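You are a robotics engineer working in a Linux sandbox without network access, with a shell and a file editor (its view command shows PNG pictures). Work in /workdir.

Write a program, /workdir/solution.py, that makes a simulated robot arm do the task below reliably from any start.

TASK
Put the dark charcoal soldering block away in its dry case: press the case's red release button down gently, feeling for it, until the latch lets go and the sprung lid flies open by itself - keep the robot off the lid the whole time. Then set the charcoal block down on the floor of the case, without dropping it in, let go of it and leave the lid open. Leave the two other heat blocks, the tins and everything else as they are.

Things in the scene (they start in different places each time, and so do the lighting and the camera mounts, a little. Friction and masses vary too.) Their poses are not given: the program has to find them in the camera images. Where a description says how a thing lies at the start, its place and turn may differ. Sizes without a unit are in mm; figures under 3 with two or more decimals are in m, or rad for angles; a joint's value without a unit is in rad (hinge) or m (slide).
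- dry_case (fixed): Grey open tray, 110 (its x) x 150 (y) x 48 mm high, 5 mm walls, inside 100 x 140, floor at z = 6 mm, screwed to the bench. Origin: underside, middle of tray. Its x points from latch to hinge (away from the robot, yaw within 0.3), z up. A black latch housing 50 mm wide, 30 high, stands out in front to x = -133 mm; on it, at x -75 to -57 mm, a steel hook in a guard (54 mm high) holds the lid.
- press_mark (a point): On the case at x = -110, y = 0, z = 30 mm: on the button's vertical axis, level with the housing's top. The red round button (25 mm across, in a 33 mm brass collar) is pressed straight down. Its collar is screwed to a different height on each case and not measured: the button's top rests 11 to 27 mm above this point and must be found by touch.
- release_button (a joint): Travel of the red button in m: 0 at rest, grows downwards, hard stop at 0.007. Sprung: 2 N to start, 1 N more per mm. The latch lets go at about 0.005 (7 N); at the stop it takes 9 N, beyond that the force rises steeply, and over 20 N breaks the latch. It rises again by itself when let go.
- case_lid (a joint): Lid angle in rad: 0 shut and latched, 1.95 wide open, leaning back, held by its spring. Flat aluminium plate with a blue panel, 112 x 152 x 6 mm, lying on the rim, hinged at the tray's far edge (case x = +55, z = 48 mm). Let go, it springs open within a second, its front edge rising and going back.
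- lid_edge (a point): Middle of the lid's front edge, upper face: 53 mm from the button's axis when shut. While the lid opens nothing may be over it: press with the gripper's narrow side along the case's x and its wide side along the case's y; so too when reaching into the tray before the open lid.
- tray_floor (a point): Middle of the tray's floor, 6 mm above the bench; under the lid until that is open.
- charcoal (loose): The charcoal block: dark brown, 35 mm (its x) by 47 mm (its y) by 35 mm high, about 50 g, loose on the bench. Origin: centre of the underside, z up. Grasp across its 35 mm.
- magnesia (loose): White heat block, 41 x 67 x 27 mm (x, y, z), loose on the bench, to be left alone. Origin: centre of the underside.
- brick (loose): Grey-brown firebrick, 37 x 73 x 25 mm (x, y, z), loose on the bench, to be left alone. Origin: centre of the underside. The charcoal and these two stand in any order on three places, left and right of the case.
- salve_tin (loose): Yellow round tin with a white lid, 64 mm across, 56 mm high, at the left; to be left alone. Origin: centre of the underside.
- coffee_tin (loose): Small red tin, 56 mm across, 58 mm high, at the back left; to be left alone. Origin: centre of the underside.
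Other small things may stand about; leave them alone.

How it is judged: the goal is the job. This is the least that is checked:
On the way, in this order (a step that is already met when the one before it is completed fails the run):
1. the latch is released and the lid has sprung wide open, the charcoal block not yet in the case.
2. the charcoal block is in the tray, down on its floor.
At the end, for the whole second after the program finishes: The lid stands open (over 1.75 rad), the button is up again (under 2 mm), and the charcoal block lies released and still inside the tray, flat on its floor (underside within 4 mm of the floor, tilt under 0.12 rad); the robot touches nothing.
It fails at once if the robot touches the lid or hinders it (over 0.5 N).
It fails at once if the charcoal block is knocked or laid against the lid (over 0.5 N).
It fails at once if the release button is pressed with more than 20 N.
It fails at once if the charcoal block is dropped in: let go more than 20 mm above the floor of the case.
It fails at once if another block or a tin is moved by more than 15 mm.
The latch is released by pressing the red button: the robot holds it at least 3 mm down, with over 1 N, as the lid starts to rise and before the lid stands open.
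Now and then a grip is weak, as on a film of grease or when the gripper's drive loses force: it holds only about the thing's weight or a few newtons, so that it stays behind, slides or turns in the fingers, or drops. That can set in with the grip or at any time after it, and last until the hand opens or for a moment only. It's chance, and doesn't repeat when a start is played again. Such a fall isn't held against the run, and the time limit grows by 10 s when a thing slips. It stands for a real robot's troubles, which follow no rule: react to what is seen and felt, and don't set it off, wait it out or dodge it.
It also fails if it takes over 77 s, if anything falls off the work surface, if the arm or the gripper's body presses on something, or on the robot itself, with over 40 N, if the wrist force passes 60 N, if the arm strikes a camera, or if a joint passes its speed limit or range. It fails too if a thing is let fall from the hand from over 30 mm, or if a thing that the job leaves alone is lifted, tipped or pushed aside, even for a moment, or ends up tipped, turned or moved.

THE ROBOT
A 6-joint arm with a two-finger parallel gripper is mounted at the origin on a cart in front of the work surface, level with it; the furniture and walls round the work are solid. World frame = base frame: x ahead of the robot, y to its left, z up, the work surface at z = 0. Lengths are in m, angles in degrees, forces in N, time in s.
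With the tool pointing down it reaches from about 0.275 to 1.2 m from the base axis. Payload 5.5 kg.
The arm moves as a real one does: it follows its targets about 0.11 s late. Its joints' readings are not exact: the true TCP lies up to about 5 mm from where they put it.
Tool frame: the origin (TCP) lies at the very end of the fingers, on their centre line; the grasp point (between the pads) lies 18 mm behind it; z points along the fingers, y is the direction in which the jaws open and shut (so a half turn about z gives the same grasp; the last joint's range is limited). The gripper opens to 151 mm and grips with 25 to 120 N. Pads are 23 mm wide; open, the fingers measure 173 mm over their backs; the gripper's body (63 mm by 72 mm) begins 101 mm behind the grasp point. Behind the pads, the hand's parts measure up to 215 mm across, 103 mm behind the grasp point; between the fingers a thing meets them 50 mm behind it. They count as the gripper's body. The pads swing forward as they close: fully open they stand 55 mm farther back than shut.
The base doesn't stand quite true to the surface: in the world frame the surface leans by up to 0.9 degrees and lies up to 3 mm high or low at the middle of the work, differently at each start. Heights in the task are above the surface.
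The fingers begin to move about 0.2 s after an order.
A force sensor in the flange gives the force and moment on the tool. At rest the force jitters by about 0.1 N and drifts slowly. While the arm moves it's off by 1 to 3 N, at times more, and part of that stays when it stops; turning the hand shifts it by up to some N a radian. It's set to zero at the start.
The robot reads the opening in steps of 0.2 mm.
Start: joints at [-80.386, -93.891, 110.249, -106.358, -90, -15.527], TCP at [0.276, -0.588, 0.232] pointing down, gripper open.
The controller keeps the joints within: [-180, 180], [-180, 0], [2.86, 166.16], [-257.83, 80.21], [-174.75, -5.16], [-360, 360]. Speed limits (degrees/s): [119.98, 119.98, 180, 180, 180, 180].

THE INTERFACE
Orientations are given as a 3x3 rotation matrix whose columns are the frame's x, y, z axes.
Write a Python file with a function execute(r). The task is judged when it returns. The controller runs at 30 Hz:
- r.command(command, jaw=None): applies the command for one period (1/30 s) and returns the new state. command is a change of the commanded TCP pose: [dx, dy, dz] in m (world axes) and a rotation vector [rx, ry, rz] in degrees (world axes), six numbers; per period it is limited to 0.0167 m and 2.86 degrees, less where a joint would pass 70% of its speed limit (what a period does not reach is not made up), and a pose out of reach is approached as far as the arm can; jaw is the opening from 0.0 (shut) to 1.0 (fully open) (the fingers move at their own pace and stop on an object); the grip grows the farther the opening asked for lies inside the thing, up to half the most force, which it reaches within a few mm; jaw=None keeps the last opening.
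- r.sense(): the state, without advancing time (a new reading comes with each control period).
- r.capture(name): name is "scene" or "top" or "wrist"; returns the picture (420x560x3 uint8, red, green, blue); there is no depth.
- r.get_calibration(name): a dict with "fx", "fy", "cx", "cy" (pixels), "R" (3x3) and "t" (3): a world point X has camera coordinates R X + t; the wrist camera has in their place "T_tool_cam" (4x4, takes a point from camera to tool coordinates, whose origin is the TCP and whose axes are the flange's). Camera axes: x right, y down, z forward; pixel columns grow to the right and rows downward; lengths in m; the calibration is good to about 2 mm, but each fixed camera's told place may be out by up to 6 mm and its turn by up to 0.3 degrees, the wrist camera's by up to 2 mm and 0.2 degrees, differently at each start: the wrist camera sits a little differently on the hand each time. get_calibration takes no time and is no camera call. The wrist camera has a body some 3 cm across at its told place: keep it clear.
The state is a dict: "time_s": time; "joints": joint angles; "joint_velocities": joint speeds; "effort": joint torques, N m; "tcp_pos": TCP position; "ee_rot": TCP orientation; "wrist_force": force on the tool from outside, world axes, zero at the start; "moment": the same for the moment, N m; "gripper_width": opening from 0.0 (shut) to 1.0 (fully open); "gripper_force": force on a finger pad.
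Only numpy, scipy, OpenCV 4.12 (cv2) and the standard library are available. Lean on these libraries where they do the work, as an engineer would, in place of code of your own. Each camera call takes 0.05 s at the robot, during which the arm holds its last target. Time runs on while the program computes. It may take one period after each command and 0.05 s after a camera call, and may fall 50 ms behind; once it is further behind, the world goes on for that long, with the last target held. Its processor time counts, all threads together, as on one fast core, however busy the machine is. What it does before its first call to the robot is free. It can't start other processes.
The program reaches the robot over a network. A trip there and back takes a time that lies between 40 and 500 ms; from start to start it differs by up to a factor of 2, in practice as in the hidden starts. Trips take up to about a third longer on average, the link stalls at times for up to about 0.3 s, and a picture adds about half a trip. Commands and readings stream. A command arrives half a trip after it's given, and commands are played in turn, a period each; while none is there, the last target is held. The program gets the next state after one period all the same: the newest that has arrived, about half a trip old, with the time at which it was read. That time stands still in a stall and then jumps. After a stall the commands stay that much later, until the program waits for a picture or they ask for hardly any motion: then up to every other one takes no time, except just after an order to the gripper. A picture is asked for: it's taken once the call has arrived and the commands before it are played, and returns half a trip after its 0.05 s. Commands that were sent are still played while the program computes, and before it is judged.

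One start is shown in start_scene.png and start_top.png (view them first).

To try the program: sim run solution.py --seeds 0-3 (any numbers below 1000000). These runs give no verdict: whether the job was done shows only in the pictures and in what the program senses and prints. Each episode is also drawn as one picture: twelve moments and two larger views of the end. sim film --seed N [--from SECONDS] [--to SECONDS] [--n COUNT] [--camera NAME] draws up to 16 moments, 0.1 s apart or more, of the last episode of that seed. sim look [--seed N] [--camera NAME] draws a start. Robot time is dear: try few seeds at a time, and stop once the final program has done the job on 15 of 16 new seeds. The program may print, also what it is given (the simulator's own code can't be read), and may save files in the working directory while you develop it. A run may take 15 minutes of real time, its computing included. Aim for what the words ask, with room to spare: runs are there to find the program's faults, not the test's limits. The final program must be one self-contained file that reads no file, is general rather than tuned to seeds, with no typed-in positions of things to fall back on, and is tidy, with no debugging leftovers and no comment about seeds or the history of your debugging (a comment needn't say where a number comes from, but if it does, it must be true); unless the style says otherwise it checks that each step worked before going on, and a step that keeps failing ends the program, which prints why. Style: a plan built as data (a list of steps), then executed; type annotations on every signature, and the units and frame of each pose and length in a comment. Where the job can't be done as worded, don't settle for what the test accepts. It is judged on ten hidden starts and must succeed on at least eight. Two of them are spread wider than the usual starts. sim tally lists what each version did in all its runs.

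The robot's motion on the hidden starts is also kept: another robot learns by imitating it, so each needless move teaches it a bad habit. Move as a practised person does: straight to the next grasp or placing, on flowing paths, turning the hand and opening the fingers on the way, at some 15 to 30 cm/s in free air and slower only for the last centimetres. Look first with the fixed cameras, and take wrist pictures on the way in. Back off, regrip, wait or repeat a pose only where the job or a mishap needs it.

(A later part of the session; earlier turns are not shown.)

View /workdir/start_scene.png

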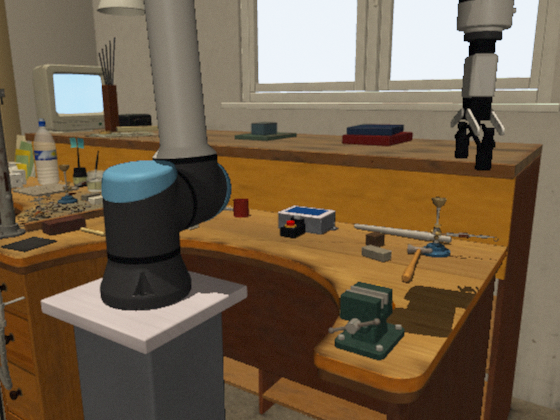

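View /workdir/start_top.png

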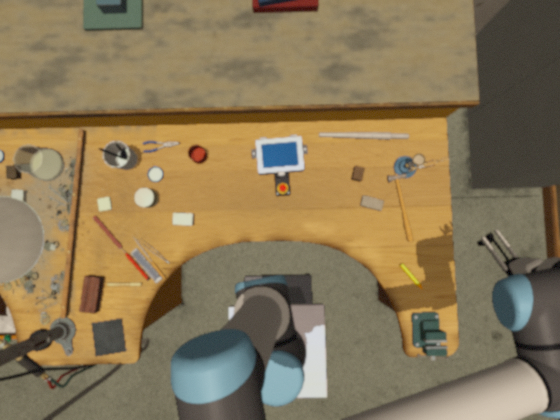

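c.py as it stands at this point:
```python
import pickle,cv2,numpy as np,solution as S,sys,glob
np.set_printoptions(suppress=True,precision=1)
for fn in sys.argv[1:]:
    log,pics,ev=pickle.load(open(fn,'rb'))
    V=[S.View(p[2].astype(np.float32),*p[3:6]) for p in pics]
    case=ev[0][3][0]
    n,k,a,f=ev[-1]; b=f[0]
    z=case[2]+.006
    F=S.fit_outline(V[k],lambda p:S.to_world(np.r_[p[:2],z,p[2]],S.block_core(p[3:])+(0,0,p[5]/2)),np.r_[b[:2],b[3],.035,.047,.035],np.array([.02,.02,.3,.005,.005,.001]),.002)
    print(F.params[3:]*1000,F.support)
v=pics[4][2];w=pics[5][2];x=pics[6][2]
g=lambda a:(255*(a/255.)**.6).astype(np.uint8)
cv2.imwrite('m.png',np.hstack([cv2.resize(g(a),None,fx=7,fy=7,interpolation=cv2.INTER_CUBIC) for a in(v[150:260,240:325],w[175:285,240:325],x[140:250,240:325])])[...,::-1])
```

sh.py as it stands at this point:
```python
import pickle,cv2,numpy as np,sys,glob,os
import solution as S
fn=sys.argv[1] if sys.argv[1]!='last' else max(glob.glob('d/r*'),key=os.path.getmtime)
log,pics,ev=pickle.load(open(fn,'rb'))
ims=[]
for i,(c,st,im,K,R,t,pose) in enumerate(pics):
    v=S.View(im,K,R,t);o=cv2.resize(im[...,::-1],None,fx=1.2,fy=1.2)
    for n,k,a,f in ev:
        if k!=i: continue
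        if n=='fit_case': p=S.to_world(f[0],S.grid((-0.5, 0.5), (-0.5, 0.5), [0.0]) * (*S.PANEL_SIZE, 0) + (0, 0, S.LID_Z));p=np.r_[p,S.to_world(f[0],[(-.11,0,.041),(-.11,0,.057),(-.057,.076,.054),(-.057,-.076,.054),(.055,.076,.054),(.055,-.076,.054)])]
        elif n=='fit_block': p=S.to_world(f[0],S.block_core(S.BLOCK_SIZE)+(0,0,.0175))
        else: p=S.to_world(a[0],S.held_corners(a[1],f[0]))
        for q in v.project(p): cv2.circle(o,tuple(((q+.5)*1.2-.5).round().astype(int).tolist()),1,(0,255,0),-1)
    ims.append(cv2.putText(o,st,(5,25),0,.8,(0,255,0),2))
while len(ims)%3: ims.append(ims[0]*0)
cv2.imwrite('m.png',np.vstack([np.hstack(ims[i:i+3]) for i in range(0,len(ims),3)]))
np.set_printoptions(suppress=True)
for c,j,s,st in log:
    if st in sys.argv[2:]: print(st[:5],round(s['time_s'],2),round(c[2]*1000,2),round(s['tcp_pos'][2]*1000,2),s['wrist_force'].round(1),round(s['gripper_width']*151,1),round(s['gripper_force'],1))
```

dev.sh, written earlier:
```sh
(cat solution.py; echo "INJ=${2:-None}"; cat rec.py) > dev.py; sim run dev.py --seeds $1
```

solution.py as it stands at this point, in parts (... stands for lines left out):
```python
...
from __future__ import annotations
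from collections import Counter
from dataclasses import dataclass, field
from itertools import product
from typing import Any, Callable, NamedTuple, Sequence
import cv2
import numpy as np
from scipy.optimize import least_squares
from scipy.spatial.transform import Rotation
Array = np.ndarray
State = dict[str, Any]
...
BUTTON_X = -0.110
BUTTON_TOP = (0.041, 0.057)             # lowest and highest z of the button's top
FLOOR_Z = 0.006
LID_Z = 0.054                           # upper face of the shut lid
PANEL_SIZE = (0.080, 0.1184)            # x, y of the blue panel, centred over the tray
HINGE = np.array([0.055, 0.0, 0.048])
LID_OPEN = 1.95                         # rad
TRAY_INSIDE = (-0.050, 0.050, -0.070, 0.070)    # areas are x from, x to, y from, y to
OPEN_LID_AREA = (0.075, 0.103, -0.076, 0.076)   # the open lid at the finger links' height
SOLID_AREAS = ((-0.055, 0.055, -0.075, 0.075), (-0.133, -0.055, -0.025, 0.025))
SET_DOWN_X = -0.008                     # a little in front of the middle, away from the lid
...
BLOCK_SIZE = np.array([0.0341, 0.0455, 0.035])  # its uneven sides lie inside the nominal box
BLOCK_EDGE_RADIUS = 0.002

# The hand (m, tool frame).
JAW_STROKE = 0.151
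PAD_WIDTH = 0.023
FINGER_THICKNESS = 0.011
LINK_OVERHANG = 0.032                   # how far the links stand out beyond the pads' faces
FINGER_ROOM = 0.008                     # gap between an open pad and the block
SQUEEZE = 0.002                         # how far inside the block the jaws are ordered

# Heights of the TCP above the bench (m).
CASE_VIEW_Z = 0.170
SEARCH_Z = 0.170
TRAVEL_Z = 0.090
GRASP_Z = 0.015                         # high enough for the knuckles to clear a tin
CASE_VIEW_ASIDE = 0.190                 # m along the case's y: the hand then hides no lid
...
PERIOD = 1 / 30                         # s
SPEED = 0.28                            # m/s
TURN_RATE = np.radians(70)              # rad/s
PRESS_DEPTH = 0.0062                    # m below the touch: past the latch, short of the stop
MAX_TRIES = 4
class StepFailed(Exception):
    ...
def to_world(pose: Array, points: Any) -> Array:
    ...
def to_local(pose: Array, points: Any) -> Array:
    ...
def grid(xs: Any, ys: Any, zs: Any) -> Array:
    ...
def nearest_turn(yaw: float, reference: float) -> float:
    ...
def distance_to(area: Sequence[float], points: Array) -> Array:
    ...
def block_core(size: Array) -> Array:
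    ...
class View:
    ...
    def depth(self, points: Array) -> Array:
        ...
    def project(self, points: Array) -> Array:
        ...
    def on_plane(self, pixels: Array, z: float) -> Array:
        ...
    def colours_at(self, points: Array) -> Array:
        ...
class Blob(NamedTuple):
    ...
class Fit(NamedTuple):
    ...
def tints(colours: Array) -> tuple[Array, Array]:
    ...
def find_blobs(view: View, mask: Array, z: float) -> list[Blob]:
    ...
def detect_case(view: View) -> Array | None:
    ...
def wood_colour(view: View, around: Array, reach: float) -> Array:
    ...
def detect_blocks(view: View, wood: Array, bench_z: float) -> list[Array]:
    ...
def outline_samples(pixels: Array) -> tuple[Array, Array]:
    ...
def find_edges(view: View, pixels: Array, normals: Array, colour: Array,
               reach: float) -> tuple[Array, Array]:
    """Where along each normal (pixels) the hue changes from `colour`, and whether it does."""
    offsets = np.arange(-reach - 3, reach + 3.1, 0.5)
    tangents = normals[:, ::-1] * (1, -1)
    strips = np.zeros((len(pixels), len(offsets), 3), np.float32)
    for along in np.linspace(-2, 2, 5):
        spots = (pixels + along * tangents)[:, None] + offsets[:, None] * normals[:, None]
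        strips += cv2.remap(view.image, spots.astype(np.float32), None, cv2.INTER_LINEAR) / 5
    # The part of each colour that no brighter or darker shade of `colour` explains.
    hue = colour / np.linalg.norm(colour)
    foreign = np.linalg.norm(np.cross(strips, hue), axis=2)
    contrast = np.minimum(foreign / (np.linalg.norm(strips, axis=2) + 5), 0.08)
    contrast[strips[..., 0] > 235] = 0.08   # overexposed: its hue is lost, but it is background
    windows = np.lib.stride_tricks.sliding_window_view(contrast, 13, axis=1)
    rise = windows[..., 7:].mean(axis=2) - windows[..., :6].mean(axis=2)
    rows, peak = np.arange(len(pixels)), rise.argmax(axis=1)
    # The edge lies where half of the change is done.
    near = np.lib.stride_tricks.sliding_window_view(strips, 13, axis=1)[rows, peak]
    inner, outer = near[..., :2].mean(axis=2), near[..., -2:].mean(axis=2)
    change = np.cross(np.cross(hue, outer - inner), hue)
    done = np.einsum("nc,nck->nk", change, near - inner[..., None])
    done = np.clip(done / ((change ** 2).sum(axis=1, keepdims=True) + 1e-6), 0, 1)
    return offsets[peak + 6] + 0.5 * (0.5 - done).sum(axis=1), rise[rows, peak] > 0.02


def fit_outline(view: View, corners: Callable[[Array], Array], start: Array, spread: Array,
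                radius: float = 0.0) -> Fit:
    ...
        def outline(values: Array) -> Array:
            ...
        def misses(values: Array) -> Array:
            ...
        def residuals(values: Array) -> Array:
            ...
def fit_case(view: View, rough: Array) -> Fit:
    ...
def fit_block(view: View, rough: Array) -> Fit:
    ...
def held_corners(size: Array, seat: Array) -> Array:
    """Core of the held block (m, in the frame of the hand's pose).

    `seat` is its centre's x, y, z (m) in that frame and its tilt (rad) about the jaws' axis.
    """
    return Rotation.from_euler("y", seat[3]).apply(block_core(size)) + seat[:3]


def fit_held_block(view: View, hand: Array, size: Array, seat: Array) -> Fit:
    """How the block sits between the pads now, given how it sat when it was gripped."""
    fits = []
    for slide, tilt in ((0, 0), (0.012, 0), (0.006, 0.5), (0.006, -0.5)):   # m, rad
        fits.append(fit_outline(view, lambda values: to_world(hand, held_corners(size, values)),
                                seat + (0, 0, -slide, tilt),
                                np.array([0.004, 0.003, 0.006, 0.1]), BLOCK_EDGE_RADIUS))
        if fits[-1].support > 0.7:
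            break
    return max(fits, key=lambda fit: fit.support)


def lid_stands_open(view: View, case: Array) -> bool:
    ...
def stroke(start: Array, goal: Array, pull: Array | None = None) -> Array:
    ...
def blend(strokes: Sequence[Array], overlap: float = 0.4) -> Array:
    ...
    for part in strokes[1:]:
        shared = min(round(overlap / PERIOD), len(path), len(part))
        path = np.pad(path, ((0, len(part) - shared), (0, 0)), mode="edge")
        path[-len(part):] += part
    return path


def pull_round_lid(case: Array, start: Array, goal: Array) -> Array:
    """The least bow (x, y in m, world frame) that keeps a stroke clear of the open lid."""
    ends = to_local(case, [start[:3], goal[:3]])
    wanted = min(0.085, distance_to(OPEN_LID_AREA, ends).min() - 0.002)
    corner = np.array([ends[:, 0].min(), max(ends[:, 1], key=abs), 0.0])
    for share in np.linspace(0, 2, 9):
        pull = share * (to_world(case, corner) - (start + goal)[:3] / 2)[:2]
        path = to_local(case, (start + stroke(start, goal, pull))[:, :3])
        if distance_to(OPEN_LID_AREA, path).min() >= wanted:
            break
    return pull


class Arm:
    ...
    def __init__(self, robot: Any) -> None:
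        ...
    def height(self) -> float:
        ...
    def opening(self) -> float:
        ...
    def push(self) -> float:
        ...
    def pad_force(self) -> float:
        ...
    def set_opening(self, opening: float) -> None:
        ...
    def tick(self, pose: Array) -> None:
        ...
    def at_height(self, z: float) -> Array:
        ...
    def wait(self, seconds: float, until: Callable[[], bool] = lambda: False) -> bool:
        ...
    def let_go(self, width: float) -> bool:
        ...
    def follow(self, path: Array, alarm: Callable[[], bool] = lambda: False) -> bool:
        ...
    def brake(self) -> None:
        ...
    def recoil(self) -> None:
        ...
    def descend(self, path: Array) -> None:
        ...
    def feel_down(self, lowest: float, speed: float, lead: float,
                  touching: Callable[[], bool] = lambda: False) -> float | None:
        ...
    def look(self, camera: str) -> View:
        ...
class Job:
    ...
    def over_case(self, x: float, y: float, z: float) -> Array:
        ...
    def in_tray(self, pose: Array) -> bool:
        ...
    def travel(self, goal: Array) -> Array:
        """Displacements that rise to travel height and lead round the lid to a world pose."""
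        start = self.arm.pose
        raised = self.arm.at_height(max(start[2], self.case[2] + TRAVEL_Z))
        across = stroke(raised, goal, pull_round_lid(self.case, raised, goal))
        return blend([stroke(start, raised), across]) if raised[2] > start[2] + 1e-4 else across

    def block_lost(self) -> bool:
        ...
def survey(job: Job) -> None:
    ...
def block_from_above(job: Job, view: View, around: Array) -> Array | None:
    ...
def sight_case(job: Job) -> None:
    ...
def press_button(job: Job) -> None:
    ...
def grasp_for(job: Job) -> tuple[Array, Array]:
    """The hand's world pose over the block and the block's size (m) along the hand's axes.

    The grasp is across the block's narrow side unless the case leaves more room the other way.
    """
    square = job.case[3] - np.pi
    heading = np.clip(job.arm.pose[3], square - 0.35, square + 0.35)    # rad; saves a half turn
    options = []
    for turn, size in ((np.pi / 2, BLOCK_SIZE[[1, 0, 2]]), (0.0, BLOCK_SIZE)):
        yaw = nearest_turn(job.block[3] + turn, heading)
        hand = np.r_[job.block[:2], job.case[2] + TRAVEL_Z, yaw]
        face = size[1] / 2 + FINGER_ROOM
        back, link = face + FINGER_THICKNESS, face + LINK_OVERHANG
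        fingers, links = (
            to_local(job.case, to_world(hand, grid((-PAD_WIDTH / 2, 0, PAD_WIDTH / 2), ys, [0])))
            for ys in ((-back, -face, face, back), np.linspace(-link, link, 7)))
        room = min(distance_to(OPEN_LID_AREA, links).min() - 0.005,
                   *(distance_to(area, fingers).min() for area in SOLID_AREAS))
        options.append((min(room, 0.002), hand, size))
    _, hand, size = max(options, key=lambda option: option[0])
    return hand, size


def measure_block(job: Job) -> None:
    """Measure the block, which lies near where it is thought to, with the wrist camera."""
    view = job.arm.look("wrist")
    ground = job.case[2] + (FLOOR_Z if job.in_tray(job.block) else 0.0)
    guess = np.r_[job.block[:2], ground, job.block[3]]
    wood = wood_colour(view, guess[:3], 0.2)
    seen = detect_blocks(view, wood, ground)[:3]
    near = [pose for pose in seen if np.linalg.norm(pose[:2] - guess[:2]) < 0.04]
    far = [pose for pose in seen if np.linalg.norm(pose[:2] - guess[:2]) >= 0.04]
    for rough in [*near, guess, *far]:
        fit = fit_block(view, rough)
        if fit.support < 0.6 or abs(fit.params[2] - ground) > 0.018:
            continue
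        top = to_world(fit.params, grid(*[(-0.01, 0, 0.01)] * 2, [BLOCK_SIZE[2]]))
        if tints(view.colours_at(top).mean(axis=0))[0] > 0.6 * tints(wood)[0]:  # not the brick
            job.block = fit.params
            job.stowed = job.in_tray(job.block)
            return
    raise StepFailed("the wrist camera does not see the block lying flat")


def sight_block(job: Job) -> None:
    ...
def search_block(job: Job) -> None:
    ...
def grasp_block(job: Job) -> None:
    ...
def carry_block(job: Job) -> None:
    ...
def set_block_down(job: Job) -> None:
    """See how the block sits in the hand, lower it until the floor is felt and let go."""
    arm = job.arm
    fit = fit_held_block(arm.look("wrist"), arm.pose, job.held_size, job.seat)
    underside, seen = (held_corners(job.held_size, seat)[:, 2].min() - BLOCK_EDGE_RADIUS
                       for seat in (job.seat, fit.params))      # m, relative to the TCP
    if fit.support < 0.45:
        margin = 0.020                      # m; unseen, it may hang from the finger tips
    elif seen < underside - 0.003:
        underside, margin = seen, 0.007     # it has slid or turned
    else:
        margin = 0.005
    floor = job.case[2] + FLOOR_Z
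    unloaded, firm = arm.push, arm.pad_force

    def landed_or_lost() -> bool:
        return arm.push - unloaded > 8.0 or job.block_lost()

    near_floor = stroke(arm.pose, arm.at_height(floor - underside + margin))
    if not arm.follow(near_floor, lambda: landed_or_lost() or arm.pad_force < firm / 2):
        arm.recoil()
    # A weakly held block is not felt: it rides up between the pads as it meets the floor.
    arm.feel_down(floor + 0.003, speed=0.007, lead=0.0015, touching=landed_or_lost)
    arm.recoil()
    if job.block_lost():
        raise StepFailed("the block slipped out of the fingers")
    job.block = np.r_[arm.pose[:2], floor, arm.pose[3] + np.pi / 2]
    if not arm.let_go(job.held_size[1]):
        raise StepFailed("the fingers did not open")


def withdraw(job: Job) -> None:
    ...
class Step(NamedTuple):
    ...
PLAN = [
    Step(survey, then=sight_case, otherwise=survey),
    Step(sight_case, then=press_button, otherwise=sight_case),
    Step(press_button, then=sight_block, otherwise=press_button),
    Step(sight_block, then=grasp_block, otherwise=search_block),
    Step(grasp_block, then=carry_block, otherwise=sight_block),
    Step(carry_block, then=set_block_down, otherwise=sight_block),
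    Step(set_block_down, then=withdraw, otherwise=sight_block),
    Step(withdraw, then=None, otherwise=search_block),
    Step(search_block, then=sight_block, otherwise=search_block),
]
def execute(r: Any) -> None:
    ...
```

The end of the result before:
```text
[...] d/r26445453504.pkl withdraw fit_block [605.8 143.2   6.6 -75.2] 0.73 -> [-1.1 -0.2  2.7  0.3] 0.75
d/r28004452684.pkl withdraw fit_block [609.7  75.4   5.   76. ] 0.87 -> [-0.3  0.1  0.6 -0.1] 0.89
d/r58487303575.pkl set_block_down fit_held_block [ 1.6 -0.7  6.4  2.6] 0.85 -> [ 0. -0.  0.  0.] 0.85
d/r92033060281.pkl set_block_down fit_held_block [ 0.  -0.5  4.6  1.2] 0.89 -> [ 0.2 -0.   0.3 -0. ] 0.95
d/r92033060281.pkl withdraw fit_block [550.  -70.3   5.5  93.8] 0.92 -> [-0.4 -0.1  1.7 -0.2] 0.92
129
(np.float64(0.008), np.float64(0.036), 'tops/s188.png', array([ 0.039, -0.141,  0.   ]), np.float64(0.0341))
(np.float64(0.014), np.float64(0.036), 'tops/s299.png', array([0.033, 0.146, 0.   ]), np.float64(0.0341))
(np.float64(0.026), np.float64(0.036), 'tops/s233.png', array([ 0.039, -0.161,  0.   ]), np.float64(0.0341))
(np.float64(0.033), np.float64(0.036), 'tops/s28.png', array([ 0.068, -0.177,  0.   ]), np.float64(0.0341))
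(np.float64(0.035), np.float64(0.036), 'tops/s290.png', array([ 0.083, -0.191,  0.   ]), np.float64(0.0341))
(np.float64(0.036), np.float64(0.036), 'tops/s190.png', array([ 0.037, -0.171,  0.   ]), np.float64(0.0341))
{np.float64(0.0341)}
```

```bash
cd /workdir; cat > c.py <<'E'
import pickle,numpy as np,cv2,solution as S
ims=[]
for fn,idx in (('d/r20438662873.pkl',1),('d/r26445453504.pkl',3),('d/r58487303575.pkl',3)):
    log,pics,ev=pickle.load(open(fn,'rb'));n,k,a,f=ev[idx]
    v=S.View(pics[k][2].astype(np.float32),*pics[k][3:6]);rec=[];fe=S.find_edges
    def w(*b):
        o=fe(*b);rec.append((b,o));return o
    S.find_edges=w;getattr(S,n)(v,*a);S.find_edges=fe
    (_,px,nm,col,_),(off,fd)=rec[3];c=px.mean(0).astype(int)-55;print(col)
    im=cv2.resize(pics[k][2][c[1]:c[1]+110,c[0]:c[0]+110,::-1],None,fx=6,fy=6,interpolation=cv2.INTER_NEAREST)
    for p,n_,o,g in zip(px,nm,off,fd):
        cv2.circle(im,tuple(((p+o*n_-c+.5)*6).astype(int).tolist()),3,(0,255,0) if g else (0,0,255),-1);cv2.circle(im,tuple(((p-c+.5)*6).astype(int).tolist()),1,(255,0,0),-1)
    ims.append(im);print(pics[k][2][c[1]+55,c[0]+25:c[0]+45].tolist())
cv2.imwrite('m.png',np.hstack(ims))
E
python3 c.py
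```

View /workdir/m.png

```text
[0.4393247  0.32525188 0.23292263]
[[236, 193, 127], [234, 187, 121], [235, 189, 121], [232, 183, 115], [232, 184, 117], [235, 187, 121], [233, 186, 119], [216, 163, 102], [150, 111, 73], [145, 105, 77], [152, 111, 81], [158, 114, 81], [158, 115, 82], [157, 117, 85], [154, 116, 83], [150, 113, 79], [156, 115, 83], [156, 114, 81], [155, 116, 82], [155, 116, 82]]
[0.4686638  0.30636686 0.2208052 ]
[[255, 233, 156], [255, 237, 166], [255, 246, 180], [255, 239, 167], [249, 194, 122], [255, 223, 143], [251, 194, 120], [203, 132, 84], [171, 112, 71], [139, 89, 61], [108, 70, 49], [112, 72, 55], [110, 71, 53], [111, 70, 51], [112, 72, 48], [111, 74, 50], [107, 69, 50], [109, 70, 48], [109, 68, 48], [108, 70, 50]]
[0.42843014 0.32228947 0.24293672]
[[21, 12, 12], [41, 31, 23], [66, 50, 37], [72, 52, 39], [71, 54, 41], [66, 50, 41], [71, 52, 39], [69, 50, 38], [68, 51, 38], [70, 54, 39], [66, 51, 37], [69, 50, 38], [64, 48, 35], [71, 52, 39], [69, 49, 38], [71, 53, 44], [61, 45, 33], [67, 49, 40], [65, 50, 37], [70, 56, 41]]
```

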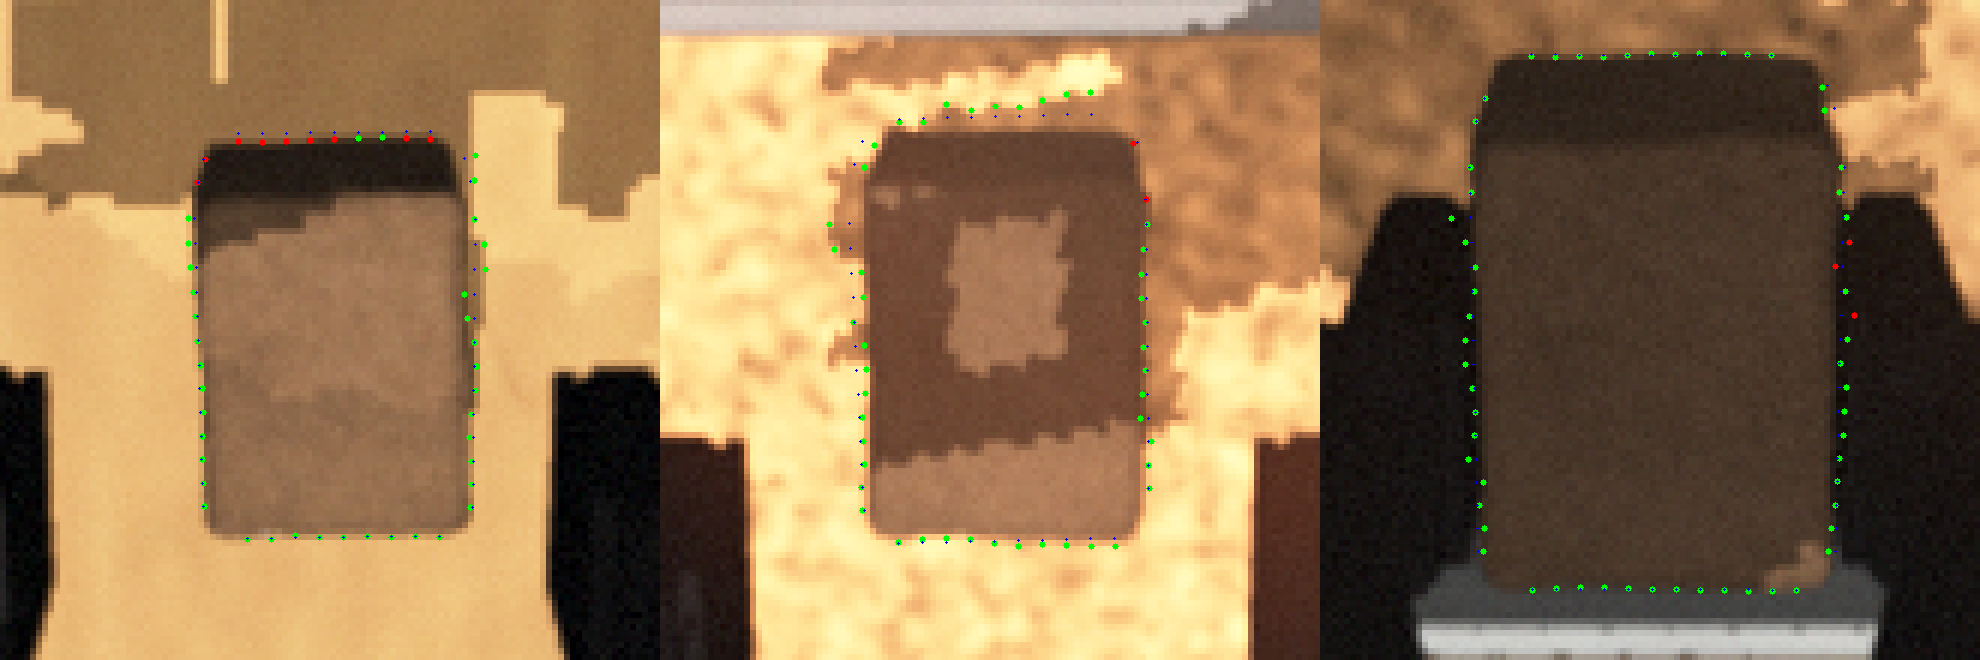

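```bash
cd /workdir; python3 - <<'E'
s=open('solution.py').read()
def rep(a,b):
    global s
    assert s.count(a)==1,a
    s=s.replace(a,b)
rep("    contrast[strips[..., 0] > 235] = 0.08   # overexposed: its hue is lost, but it is background\n","")
i=s.index("def pull_round_lid");j=s.index("class Arm")
s=s[:i]+'''def lid_clearance(case: Array, hands: Array, opening: float) -> Array:
    """Level distance (m) from the open lid of the finger links, for rows of world poses."""
    across = np.linspace(-1, 1, 9)[:, None, None] * (opening / 2 + LINK_OVERHANG)
    jaw_axes = np.c_[-np.sin(hands[:, 3]), np.cos(hands[:, 3]), np.zeros(len(hands))]
    links = to_local(case, (hands[:, :3] + across * jaw_axes).reshape(-1, 3))
    return distance_to(OPEN_LID_AREA, links).reshape(9, -1).min(axis=0) - LINK_DEPTH / 2


def stroke_round_lid(case: Array, start: Array, goal: Array) -> Array:
    """A stroke between world poses, bowed no more than keeps the hand clear of the open lid."""
    opening = BLOCK_SIZE[0] + 2 * FINGER_ROOM
    wanted = min(0.040, lid_clearance(case, np.array([start, goal]), opening).min() - 0.001)
    ends = to_local(case, [start[:3], goal[:3]])
    corner = (min(ends[:, 0].min(), 0.0), 1.2 * max(ends[:, 1], key=abs), 0.0)
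    pull = (to_world(case, corner) - (start + goal)[:3] / 2)[:2]
    paths = [stroke(start, goal, share * pull) for share in np.linspace(0, 2, 9)]
    return max(paths, key=lambda path: min(lid_clearance(case, start + path, opening).min(), wanted))


'''+s[j:]
rep("stroke(raised, goal, pull_round_lid(self.case, raised, goal))","stroke_round_lid(self.case, raised, goal)")
rep("FINGER_ROOM = 0.008 ","LINK_DEPTH = 0.036                      # the links' extent along the tool's x\nFINGER_ROOM = 0.008 ")
i=s.index("        face = size[1] / 2");j=s.index("        options.append")
s=s[:i]+'''        face = size[1] / 2 + FINGER_ROOM
        back = face + FINGER_THICKNESS
        fingers = grid((-PAD_WIDTH / 2, 0, PAD_WIDTH / 2), (-back, -face, face, back), [0.0])
        fingers = to_local(job.case, to_world(hand, fingers))
        room = min(lid_clearance(job.case, hand[None], 2 * face)[0],
                   *(distance_to(area, fingers).min() for area in SOLID_AREAS))
'''+s[j:]
open('solution.py','w').write(s)
E
python3 t3.py; cat > t4.py <<'E'
import pickle,numpy as np,glob,itertools,types,sys
src=open('solution.py').read()
D=[pickle.load(open(f,'rb')) for f in sorted(glob.glob('d/r*')) if '56224686956' not in f]
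for cap,den,thr in itertools.product((.035,.05,.08),(5,30),(.012,.02)):
    S=types.ModuleType('sx');sys.modules['sx']=S
    exec(src.replace("axis=2) + 5), 0.08)",f"axis=2) + {den}), {cap})").replace("peak] > 0.02",f"peak] > {thr}"),S.__dict__)
    sup={'fit_block':[],'fit_held_block':[],'fit_case':[]};ez=[];hz=[];wrong=[]
    for log,pics,ev in D:
        for n,k,a,f in ev:
            if f[1]<.6: continue
            v=S.View(pics[k][2].astype(np.float32),*pics[k][3:6]);g=getattr(S,n)(v,*a);sup[n].append(g[1])
            if pics[k][1]=='withdraw':ez.append(g[0][2]-ev[0][3][0][2]-.006)
            if n=='fit_held_block':hz.append(g[0][2])
            if n=='fit_block':
                h=S.fit_block(v,f[0]+(.004,-.004,0,1.45));wrong.append(abs(S.nearest_turn(h[0][3]-f[0][3],0))>.1)
    print(cap,den,thr,{k[4:]:(round(min(v),2),round(np.mean(v),2)) for k,v in sup.items()},'ez',np.round([np.mean(ez)*1e3,np.std(ez)*1e3],1),'hz',np.round([np.mean(hz)*1e3,np.std(hz)*1e3],1),sum(wrong))
E
python3 t4.py | sed 's/np.float64//g'
```

```text
129
(np.float64(0.008), np.float64(0.036), 'tops/s188.png', array([ 0.039, -0.141,  0.   ]), np.float64(0.0341))
(np.float64(0.014), np.float64(0.036), 'tops/s299.png', array([0.033, 0.146, 0.   ]), np.float64(0.0341))
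(np.float64(0.024), np.float64(0.036), 'tops/s233.png', array([ 0.039, -0.161,  0.   ]), np.float64(0.0341))
(np.float64(0.026), np.float64(0.036), 'tops/s4.png', array([ 0.125, -0.169,  0.   ]), np.float64(0.0341))
(np.float64(0.027), np.float64(0.036), 'tops/s230.png', array([0.067, 0.237, 0.   ]), np.float64(0.0341))
(np.float64(0.028), np.float64(0.036), 'tops/s113.png', array([ 0.017, -0.195,  0.   ]), np.float64(0.0341))
{np.float64(0.0341)}
0.035 5 0.012 {'block': ((0.61), (0.93)), 'held_block': ((0.62), (0.87)), 'case': ((0.97), (0.98))} ez [-0.2  1.6] hz [2.1 1.4] 0
0.035 5 0.02 {'block': ((0.33), (0.81)), 'held_block': ((0.36), (0.72)), 'case': ((0.61), (0.91))} ez [-0.1  1.6] hz [2.7 1.4] 0
0.035 30 0.012 {'block': ((0.63), (0.96)), 'held_block': ((0.72), (0.9)), 'case': ((0.97), (0.98))} ez [0.  1.7] hz [2.3 1.4] 0
0.035 30 0.02 {'block': ((0.49), (0.88)), 'held_block': ((0.41), (0.79)), 'case': ((0.74), (0.93))} ez [0.  1.7] hz [3.3 2.5] 0
0.05 5 0.012 {'block': ((0.85), (0.97)), 'held_block': ((0.82), (0.93)), 'case': ((0.98), (0.99))} ez [0.6 2.6] hz [2.5 1.5] 0
0.05 5 0.02 {'block': ((0.54), (0.94)), 'held_block': ((0.79), (0.91)), 'case': ((0.96), (0.98))} ez [-0.1  1.7] hz [2.5 1.4] 0
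0.05 30 0.012 {'block': ((0.74), (0.98)), 'held_block': ((0.79), (0.92)), 'case': ((0.98), (0.99))} ez [0.6 2.3] hz [2.8 1.5] 0
0.05 30 0.02 {'block': ((0.47), (0.94)), 'held_block': ((0.74), (0.91)), 'case': ((0.98), (0.99))} ez [-1.3  3.9] hz [3.  1.4] 0
0.08 5 0.012 {'block': ((0.75), (0.97)), 'held_block': ((0.84), (0.93)), 'case': ((0.99), (1.0))} ez [0.7 2.5] hz [3.2 1.5] 0
0.08 5 0.02 {'block': ((0.73), (0.95)), 'held_block': ((0.79), (0.93)), 'case': ((0.99), (1.0))} ez [0.6 2.4] hz [3.2 1.6] 0
0.08 30 0.012 {'block': ((0.58), (0.96)), 'held_block': ((0.8), (0.92)), 'case': ((0.99), (1.0))} ez [2.  5.4] hz [3.9 2. ] 0
0.08 30 0.02 {'block': ((0.65), (0.95)), 'held_block': ((0.8), (0.91)), 'case': ((0.99), (1.0))} ez [2.4 6.4] hz [3.9 1.9] 0
```

```bash
cd /workdir; sed -i 's/axis=2) + 5), 0.08)/axis=2) + 20), 0.05)/; s/peak\] > 0.02$/peak] > 0.012/' solution.py; grep -n "0.012$\|+ 20)" solution.py; python3 - <<'E'
import pickle,numpy as np,glob,solution as S
rng=np.random.default_rng(0);out=[]
for fn in sorted(glob.glob('d/r*')):
    log,pics,ev=pickle.load(open(fn,'rb'))
    for n,k,a,f in ev:
        if n!='fit_block' or f[1]<.6:continue
        v=S.View(pics[k][2].astype(np.float32),*pics[k][3:6])
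        for i in range(8):
            d=S.to_world(pics[k][6],(rng.uniform(0,.09),rng.uniform(-.1,.1),0))
            g=S.fit_block(v,np.r_[d[:2],f[0][2],rng.uniform(0,3)])
            e=np.linalg.norm(g[0][:2]-f[0][:2])
            if e>.004 or abs(S.nearest_turn(g[0][3]-f[0][3],0))>.15: out.append((round(g[1],2),round(e,3),round(g[0][2]-f[0][2],3),pics[k][1]))
print(len(out),sorted(out)[::-1][:8])
E
sh dev.sh 188;  sh dev.sh 11 '(38,1,35.6)'; sim tally | tail -3
```

```text
250:    contrast = np.minimum(foreign / (np.linalg.norm(strips, axis=2) + 20), 0.05)
260:    return offsets[peak + 6] + 0.5 * (0.5 - done).sum(axis=1), rise[rows, peak] > 0.012
196 [(np.float64(0.67), np.float64(0.086), np.float64(-0.008), 'withdraw'), (np.float64(0.62), np.float64(0.047), np.float64(0.011), 'withdraw'), (np.float64(0.61), np.float64(0.042), np.float64(-0.019), 'withdraw'), (np.float64(0.6), np.float64(0.048), np.float64(0.008), 'withdraw'), (np.float64(0.59), np.float64(0.066), np.float64(0.016), 'withdraw'), (np.float64(0.58), np.float64(0.08), np.float64(0.015), 'withdraw'), (np.float64(0.58), np.float64(0.067), np.float64(-0.005), 'withdraw'), (np.float64(0.58), np.float64(0.063), np.float64(-0.007), 'withdraw')]
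seed 188: ran (14.94 s)
  peaks (forces smoothed over 0.04 s; joint_speed as a share of its limit): {'wrist_N': 15.36, 'joint_speed': 0.53}
  printed:
    survey 0.0 | sight_case 0.11 |    fit_case [563.3 -23.8   0.7   3.1] 1.0 0.052s
    press_button 2.42 |    feel from 68.7 touch 55.1 dt 1.17 pad 1.6
    sight_block 5.66 |    fit_block [ 6.140e+02 -1.668e+02  2.000e-01  9.640e+01] 1.0 0.052s
    grasp_block 7.33 | carry_block 8.93 | set_block_down 10.53 |    fit_held_block [ 1.1 -1.2  1.3  1.1] 0.95 0.068s
       feel from 26.7 touch 22.7 dt 0.83 pad 38.8
    withdraw 12.64 |    fit_block [555.  -23.4   5.5  94. ] 1.0 0.048s
    Done: the charcoal block lies in the open case.
    d/r35975539637.pkl
seed 188 drawn, picture: /workdir/pics/film_14_188.png
1 run
seed 11: ran (17.27 s)
  peaks (forces smoothed over 0.04 s; joint_speed as a share of its limit): {'wrist_N': 11.57, 'joint_speed': 0.57}
  printed:
    survey 0.0 | sight_case 0.1 |    fit_case [561.4  64.   -5.8 -16.5] 0.99 0.043s
    press_button 2.69 |    feel from 62.2 touch 39.6 dt 1.73 pad 2.3
    sight_block 6.83 |    fit_block [407.7 371.3 -10.1 143.5] 0.98 0.052s
    grasp_block 8.82 | carry_block 10.25 | set_block_down 12.52 |    fit_held_block [ 2.  -1.8  4.6  1.3] 0.97 0.055s
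       feel from 20.2 touch 13.5 dt 1.2 pad 42.8
    withdraw 14.98 |    fit_block [552.9  68.4   0.6  74.1] 1.0 0.028s
    Done: the charcoal block lies in the open case.
    d/r80923648549.pkl
seed 11 drawn, picture: /workdir/pics/film_15_11.png
1 run
version 9, dev.py: 1 runs, on seeds 188; peak wrist force 15 N, highest fall 0 mm, largest shift of a thing to be left alone 0 mm
version 10, dev.py: 1 runs, on seeds 11; peak wrist force 12 N, highest fall 0 mm, largest shift of a thing to be left alone 0 mm
The program as it stands hasn't run.
```

```bash
cd /workdir; sed -i 's/if fit.support < 0.6 or abs/if fit.support < 0.7 or abs/; s/if fit.support < 0.45:/if fit.support < 0.6:/' solution.py; python3 - <<'E'
import pickle,numpy as np,glob,solution as S
np.set_printoptions(suppress=True,precision=1)
log,_,_=pickle.load(open('d/r35975539637.pkl','rb'))
for st in dict.fromkeys(l[3] for l in log):
    L=[l[2] for l in log if l[3]==st];print(st,round(max(s['wrist_force'][2] for s in L),1),'open-pad',max([s['gripper_force'] for s in L if s['gripper_width']>.27]+[0]))
for fn in sorted(glob.glob('d/r*')):
    log,pics,ev=pickle.load(open(fn,'rb'))
    for n,k,a,f in ev:
        if n!='fit_held_block':continue
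        v=S.View(pics[k][2].astype(np.float32),*pics[k][3:6]);o=[]
        for dx,dz,dt in ((0,.006,0),(0,.011,0),(0,.016,0),(0.003,.003,.3),(-.003,.005,-.35),(.004,.008,.6)):
            g=S.fit_held_block(v,a[0],np.array([.0455,.0341,.035]),np.array([dx,0,.0025+dz,dt]));o.append(f'{(S.held_corners(a[1],g[0])[:,2].min()+.013)*1000:5.1f}/{g[1]:.2f}')
        print(*o)
E
sh dev.sh 12 '(38,2,35.4)'
```

```text
sight_case 2.0 open-pad 0.0
press_button 9.3 open-pad 0
sight_block 7.8 open-pad 0.0
grasp_block 13.3 open-pad 0.0
carry_block 10.3 open-pad 0
set_block_down 18.0 open-pad 0.0
withdraw 1.7 open-pad 0.0
 -1.0/0.92  -1.0/0.92  -1.0/0.92  -8.8/0.77  -9.7/0.79  -8.0/0.77
  0.2/0.80   0.1/0.80   0.9/0.85   0.3/0.82  -5.1/0.79  -5.6/0.77
 -0.4/0.95  -0.4/0.95  -0.3/0.95  -1.7/0.73  -8.9/0.84  -7.7/0.82
 -1.7/0.98  -1.7/0.98  -1.7/0.98  -5.9/0.72  -8.9/0.90  -8.8/0.87
 -1.5/0.95  -1.6/0.95  -1.7/0.97 -13.5/0.82  -9.5/0.89 -12.9/0.82
  0.4/0.97   0.4/0.97   0.4/0.97  -9.4/0.82  -6.3/0.85  -8.6/0.82
 11.0/1.00  11.0/1.00  11.0/1.00   5.4/0.70   2.4/0.85   0.4/0.85
  2.3/0.84   2.6/0.87   2.5/0.84  -2.3/0.82  -3.8/0.88  -2.3/0.79
 -0.6/1.00  -0.5/1.00  -0.6/1.00  -1.0/1.00  -9.0/0.90  -7.5/0.82
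  1.7/0.95   1.7/0.95   1.9/0.97   2.4/0.97  -6.6/0.77  -4.7/0.84
  2.0/0.93   2.1/0.92   2.0/0.94  -0.6/0.80  -6.0/0.85  -5.6/0.89
seed 12: ran (18.12 s, 0.06 s of it while the program computed)
  peaks (forces smoothed over 0.04 s; joint_speed as a share of its limit): {'wrist_N': 19.21, 'joint_speed': 0.55}
  printed:
    survey 0.0 | sight_case 0.11 |    fit_case [ 6.399e+02  7.900e+00  4.000e-01 -1.110e+01] 1.0 0.040s
    press_button 2.64 |    feel from 68.4 touch 53.9 dt 1.2 pad 2.4
    sight_block 5.88 |    fit_block [ 511.1 -193.7    1.4  160.2] 1.0 0.028s
    grasp_block 7.98 | carry_block 9.38 | set_block_down 11.55 |    fit_held_block [-0.7 -0.7 -4.7  0.2] 0.9 0.064s
       feel from 35.6 touch 20.1 dt 2.9 pad 35.7
    withdraw 15.72 |    fit_block [633.9   9.6   6.6  78.7] 0.9 0.068s
    Done: the charcoal block lies in the open case.
    d/r48957127141.pkl
seed 12 drawn, picture: /workdir/pics/film_16_12.png
1 run
```

```bash
cd /workdir; python3 sh.py last carry_block set_block_down | awk '($2>10.6 && $2<11.2) || ($2>13.2 && NR%2==0)'
```

View /workdir/m.png

```text
carry 10.62 0.0 90.31 [-0.3  1.6 -0.9] 33.2 39.6
carry 10.65 0.0 90.31 [-0.7  2.  -0.7] 33.2 39.6
carry 10.68 0.0 90.32 [0.8 1.5 0.2] 33.2 39.6
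carry 10.72 0.0 90.32 [-0.3  0.9  0.3] 33.2 39.6
carry 10.75 0.0 90.31 [ 0.7  0.2 -0.6] 33.2 39.6
carry 10.78 0.0 90.32 [ 1.2  1.1 -0.7] 33.2 39.6
carry 10.82 0.0 90.33 [ 1.9  1.3 -0.2] 33.2 39.6
carry 10.85 0.0 90.33 [ 1.  2. -1.] 33.2 39.6
carry 10.88 0.0 90.32 [-0.2  2.5 -0.9] 33.9 26.8
carry 10.92 0.0 90.33 [ 0.2  2.  -0.4] 35.2 0.0
carry 10.95 0.0 90.35 [ 1.4  3.2 -1.3] 34.7 1.1
carry 10.98 0.0 90.32 [2.7 2.6 1.1] 33.2 32.4
carry 11.02 0.0 90.32 [ 2.7  2.2 -0.3] 33.0 34.0
carry 11.05 0.0 90.32 [ 2.5  1.4 -0.7] 33.0 34.1
carry 11.08 0.0 90.33 [ 1.5  2.1 -0.4] 33.0 34.1
carry 11.12 0.0 90.33 [ 2.2  1.7 -0.4] 33.0 34.1
carry 11.15 0.0 90.33 [ 1.9  2.1 -1.9] 33.0 34.1
carry 11.18 0.0 90.33 [ 2.1  1.  -1.7] 33.0 34.1
set_b 13.26 -0.19 31.78 [ 1.8  2.3 -0.1] 34.3 13.1
set_b 13.32 -0.22 31.33 [ 2.   2.5 -0.3] 34.3 13.1
set_b 13.39 -0.22 30.89 [ 1.9  2.4 -0.3] 34.3 13.1
set_b 13.46 -0.2 30.49 [ 2.   2.3 -0.6] 34.3 13.1
set_b 13.53 -0.2 30.07 [1.7 2.2 0.3] 34.3 13.1
set_b 13.59 -0.21 29.65 [1.9 2.4 0.3] 34.3 13.1
set_b 13.66 -0.19 29.3 [1.7 2.4 1.8] 34.3 12.9
set_b 13.72 -0.18 28.93 [1.9 2.3 1.9] 34.3 13.0
set_b 13.79 -0.2 28.52 [2.  2.5 1.7] 34.3 13.2
set_b 13.86 -0.2 28.14 [2.2 2.6 2.1] 34.3 13.3
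set_b 13.93 -0.18 27.77 [2.  2.9 2.2] 34.3 13.1
set_b 13.99 -0.19 27.38 [2.2 2.4 1.9] 34.3 13.1
set_b 14.06 -0.19 27.0 [2.2 2.4 1.8] 34.3 13.1
set_b 14.12 -0.19 26.62 [2.2 2.7 1.9] 34.3 13.1
set_b 14.19 -0.19 26.24 [2.2 2.4 1.9] 34.3 13.1
set_b 14.26 -0.18 25.86 [2.2 2.5 1.7] 34.3 13.1
set_b 14.32 -0.2 25.47 [1.9 2.6 1.8] 34.3 13.1
set_b 14.39 -0.19 25.09 [2.2 2.5 1.7] 34.3 13.1
set_b 14.46 -0.19 24.71 [2.3 2.4 1.7] 34.3 13.1
set_b 14.53 -0.19 24.33 [1.8 2.7 1.7] 34.3 13.1
set_b 14.59 -0.2 23.95 [2.2 2.5 1.6] 34.3 13.1
set_b 14.66 -0.19 23.56 [2.2 2.7 1.8] 34.3 13.1
set_b 14.72 -0.19 23.18 [2.4 2.8 1.6] 34.3 13.1
set_b 14.79 -0.19 22.8 [2.4 2.5 1.7] 34.3 13.1
set_b 14.86 -0.19 22.42 [2.1 2.4 1.9] 34.3 13.1
set_b 14.93 -0.19 22.03 [2.1 2.4 2. ] 34.3 13.1
set_b 14.99 -0.19 21.66 [2.2 2.2 1.6] 34.3 13.1
set_b 15.06 -0.19 21.27 [2.2 2.4 1.6] 34.3 13.1
set_b 15.12 -0.19 20.89 [2.1 2.5 1.5] 34.3 13.1
set_b 15.19 -0.19 20.51 [2.  2.5 1.3] 34.3 13.1
set_b 15.26 -0.19 20.13 [1.9 2.5 1.5] 34.3 13.1
set_b 15.32 1.38 20.13 [-0.2  2.7 11.9] 33.4 40.9
set_b 15.39 0.0 20.07 [-1.4  3.4 18. ] 33.4 41.6
set_b 15.46 0.0 20.1 [-0.2  3.3 16.2] 33.4 41.5
set_b 15.53 0.0 20.26 [2.7 2.2 2.8] 33.2 40.7
set_b 15.59 0.0 20.28 [2.6 2.4 2.5] 33.2 40.7
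set_b 15.66 0.0 20.22 [1.8 2.2 0.6] 35.8 0.0
set_b 15.72 0.0 20.05 [2.  2.3 0.5] 46.3 0.0
```

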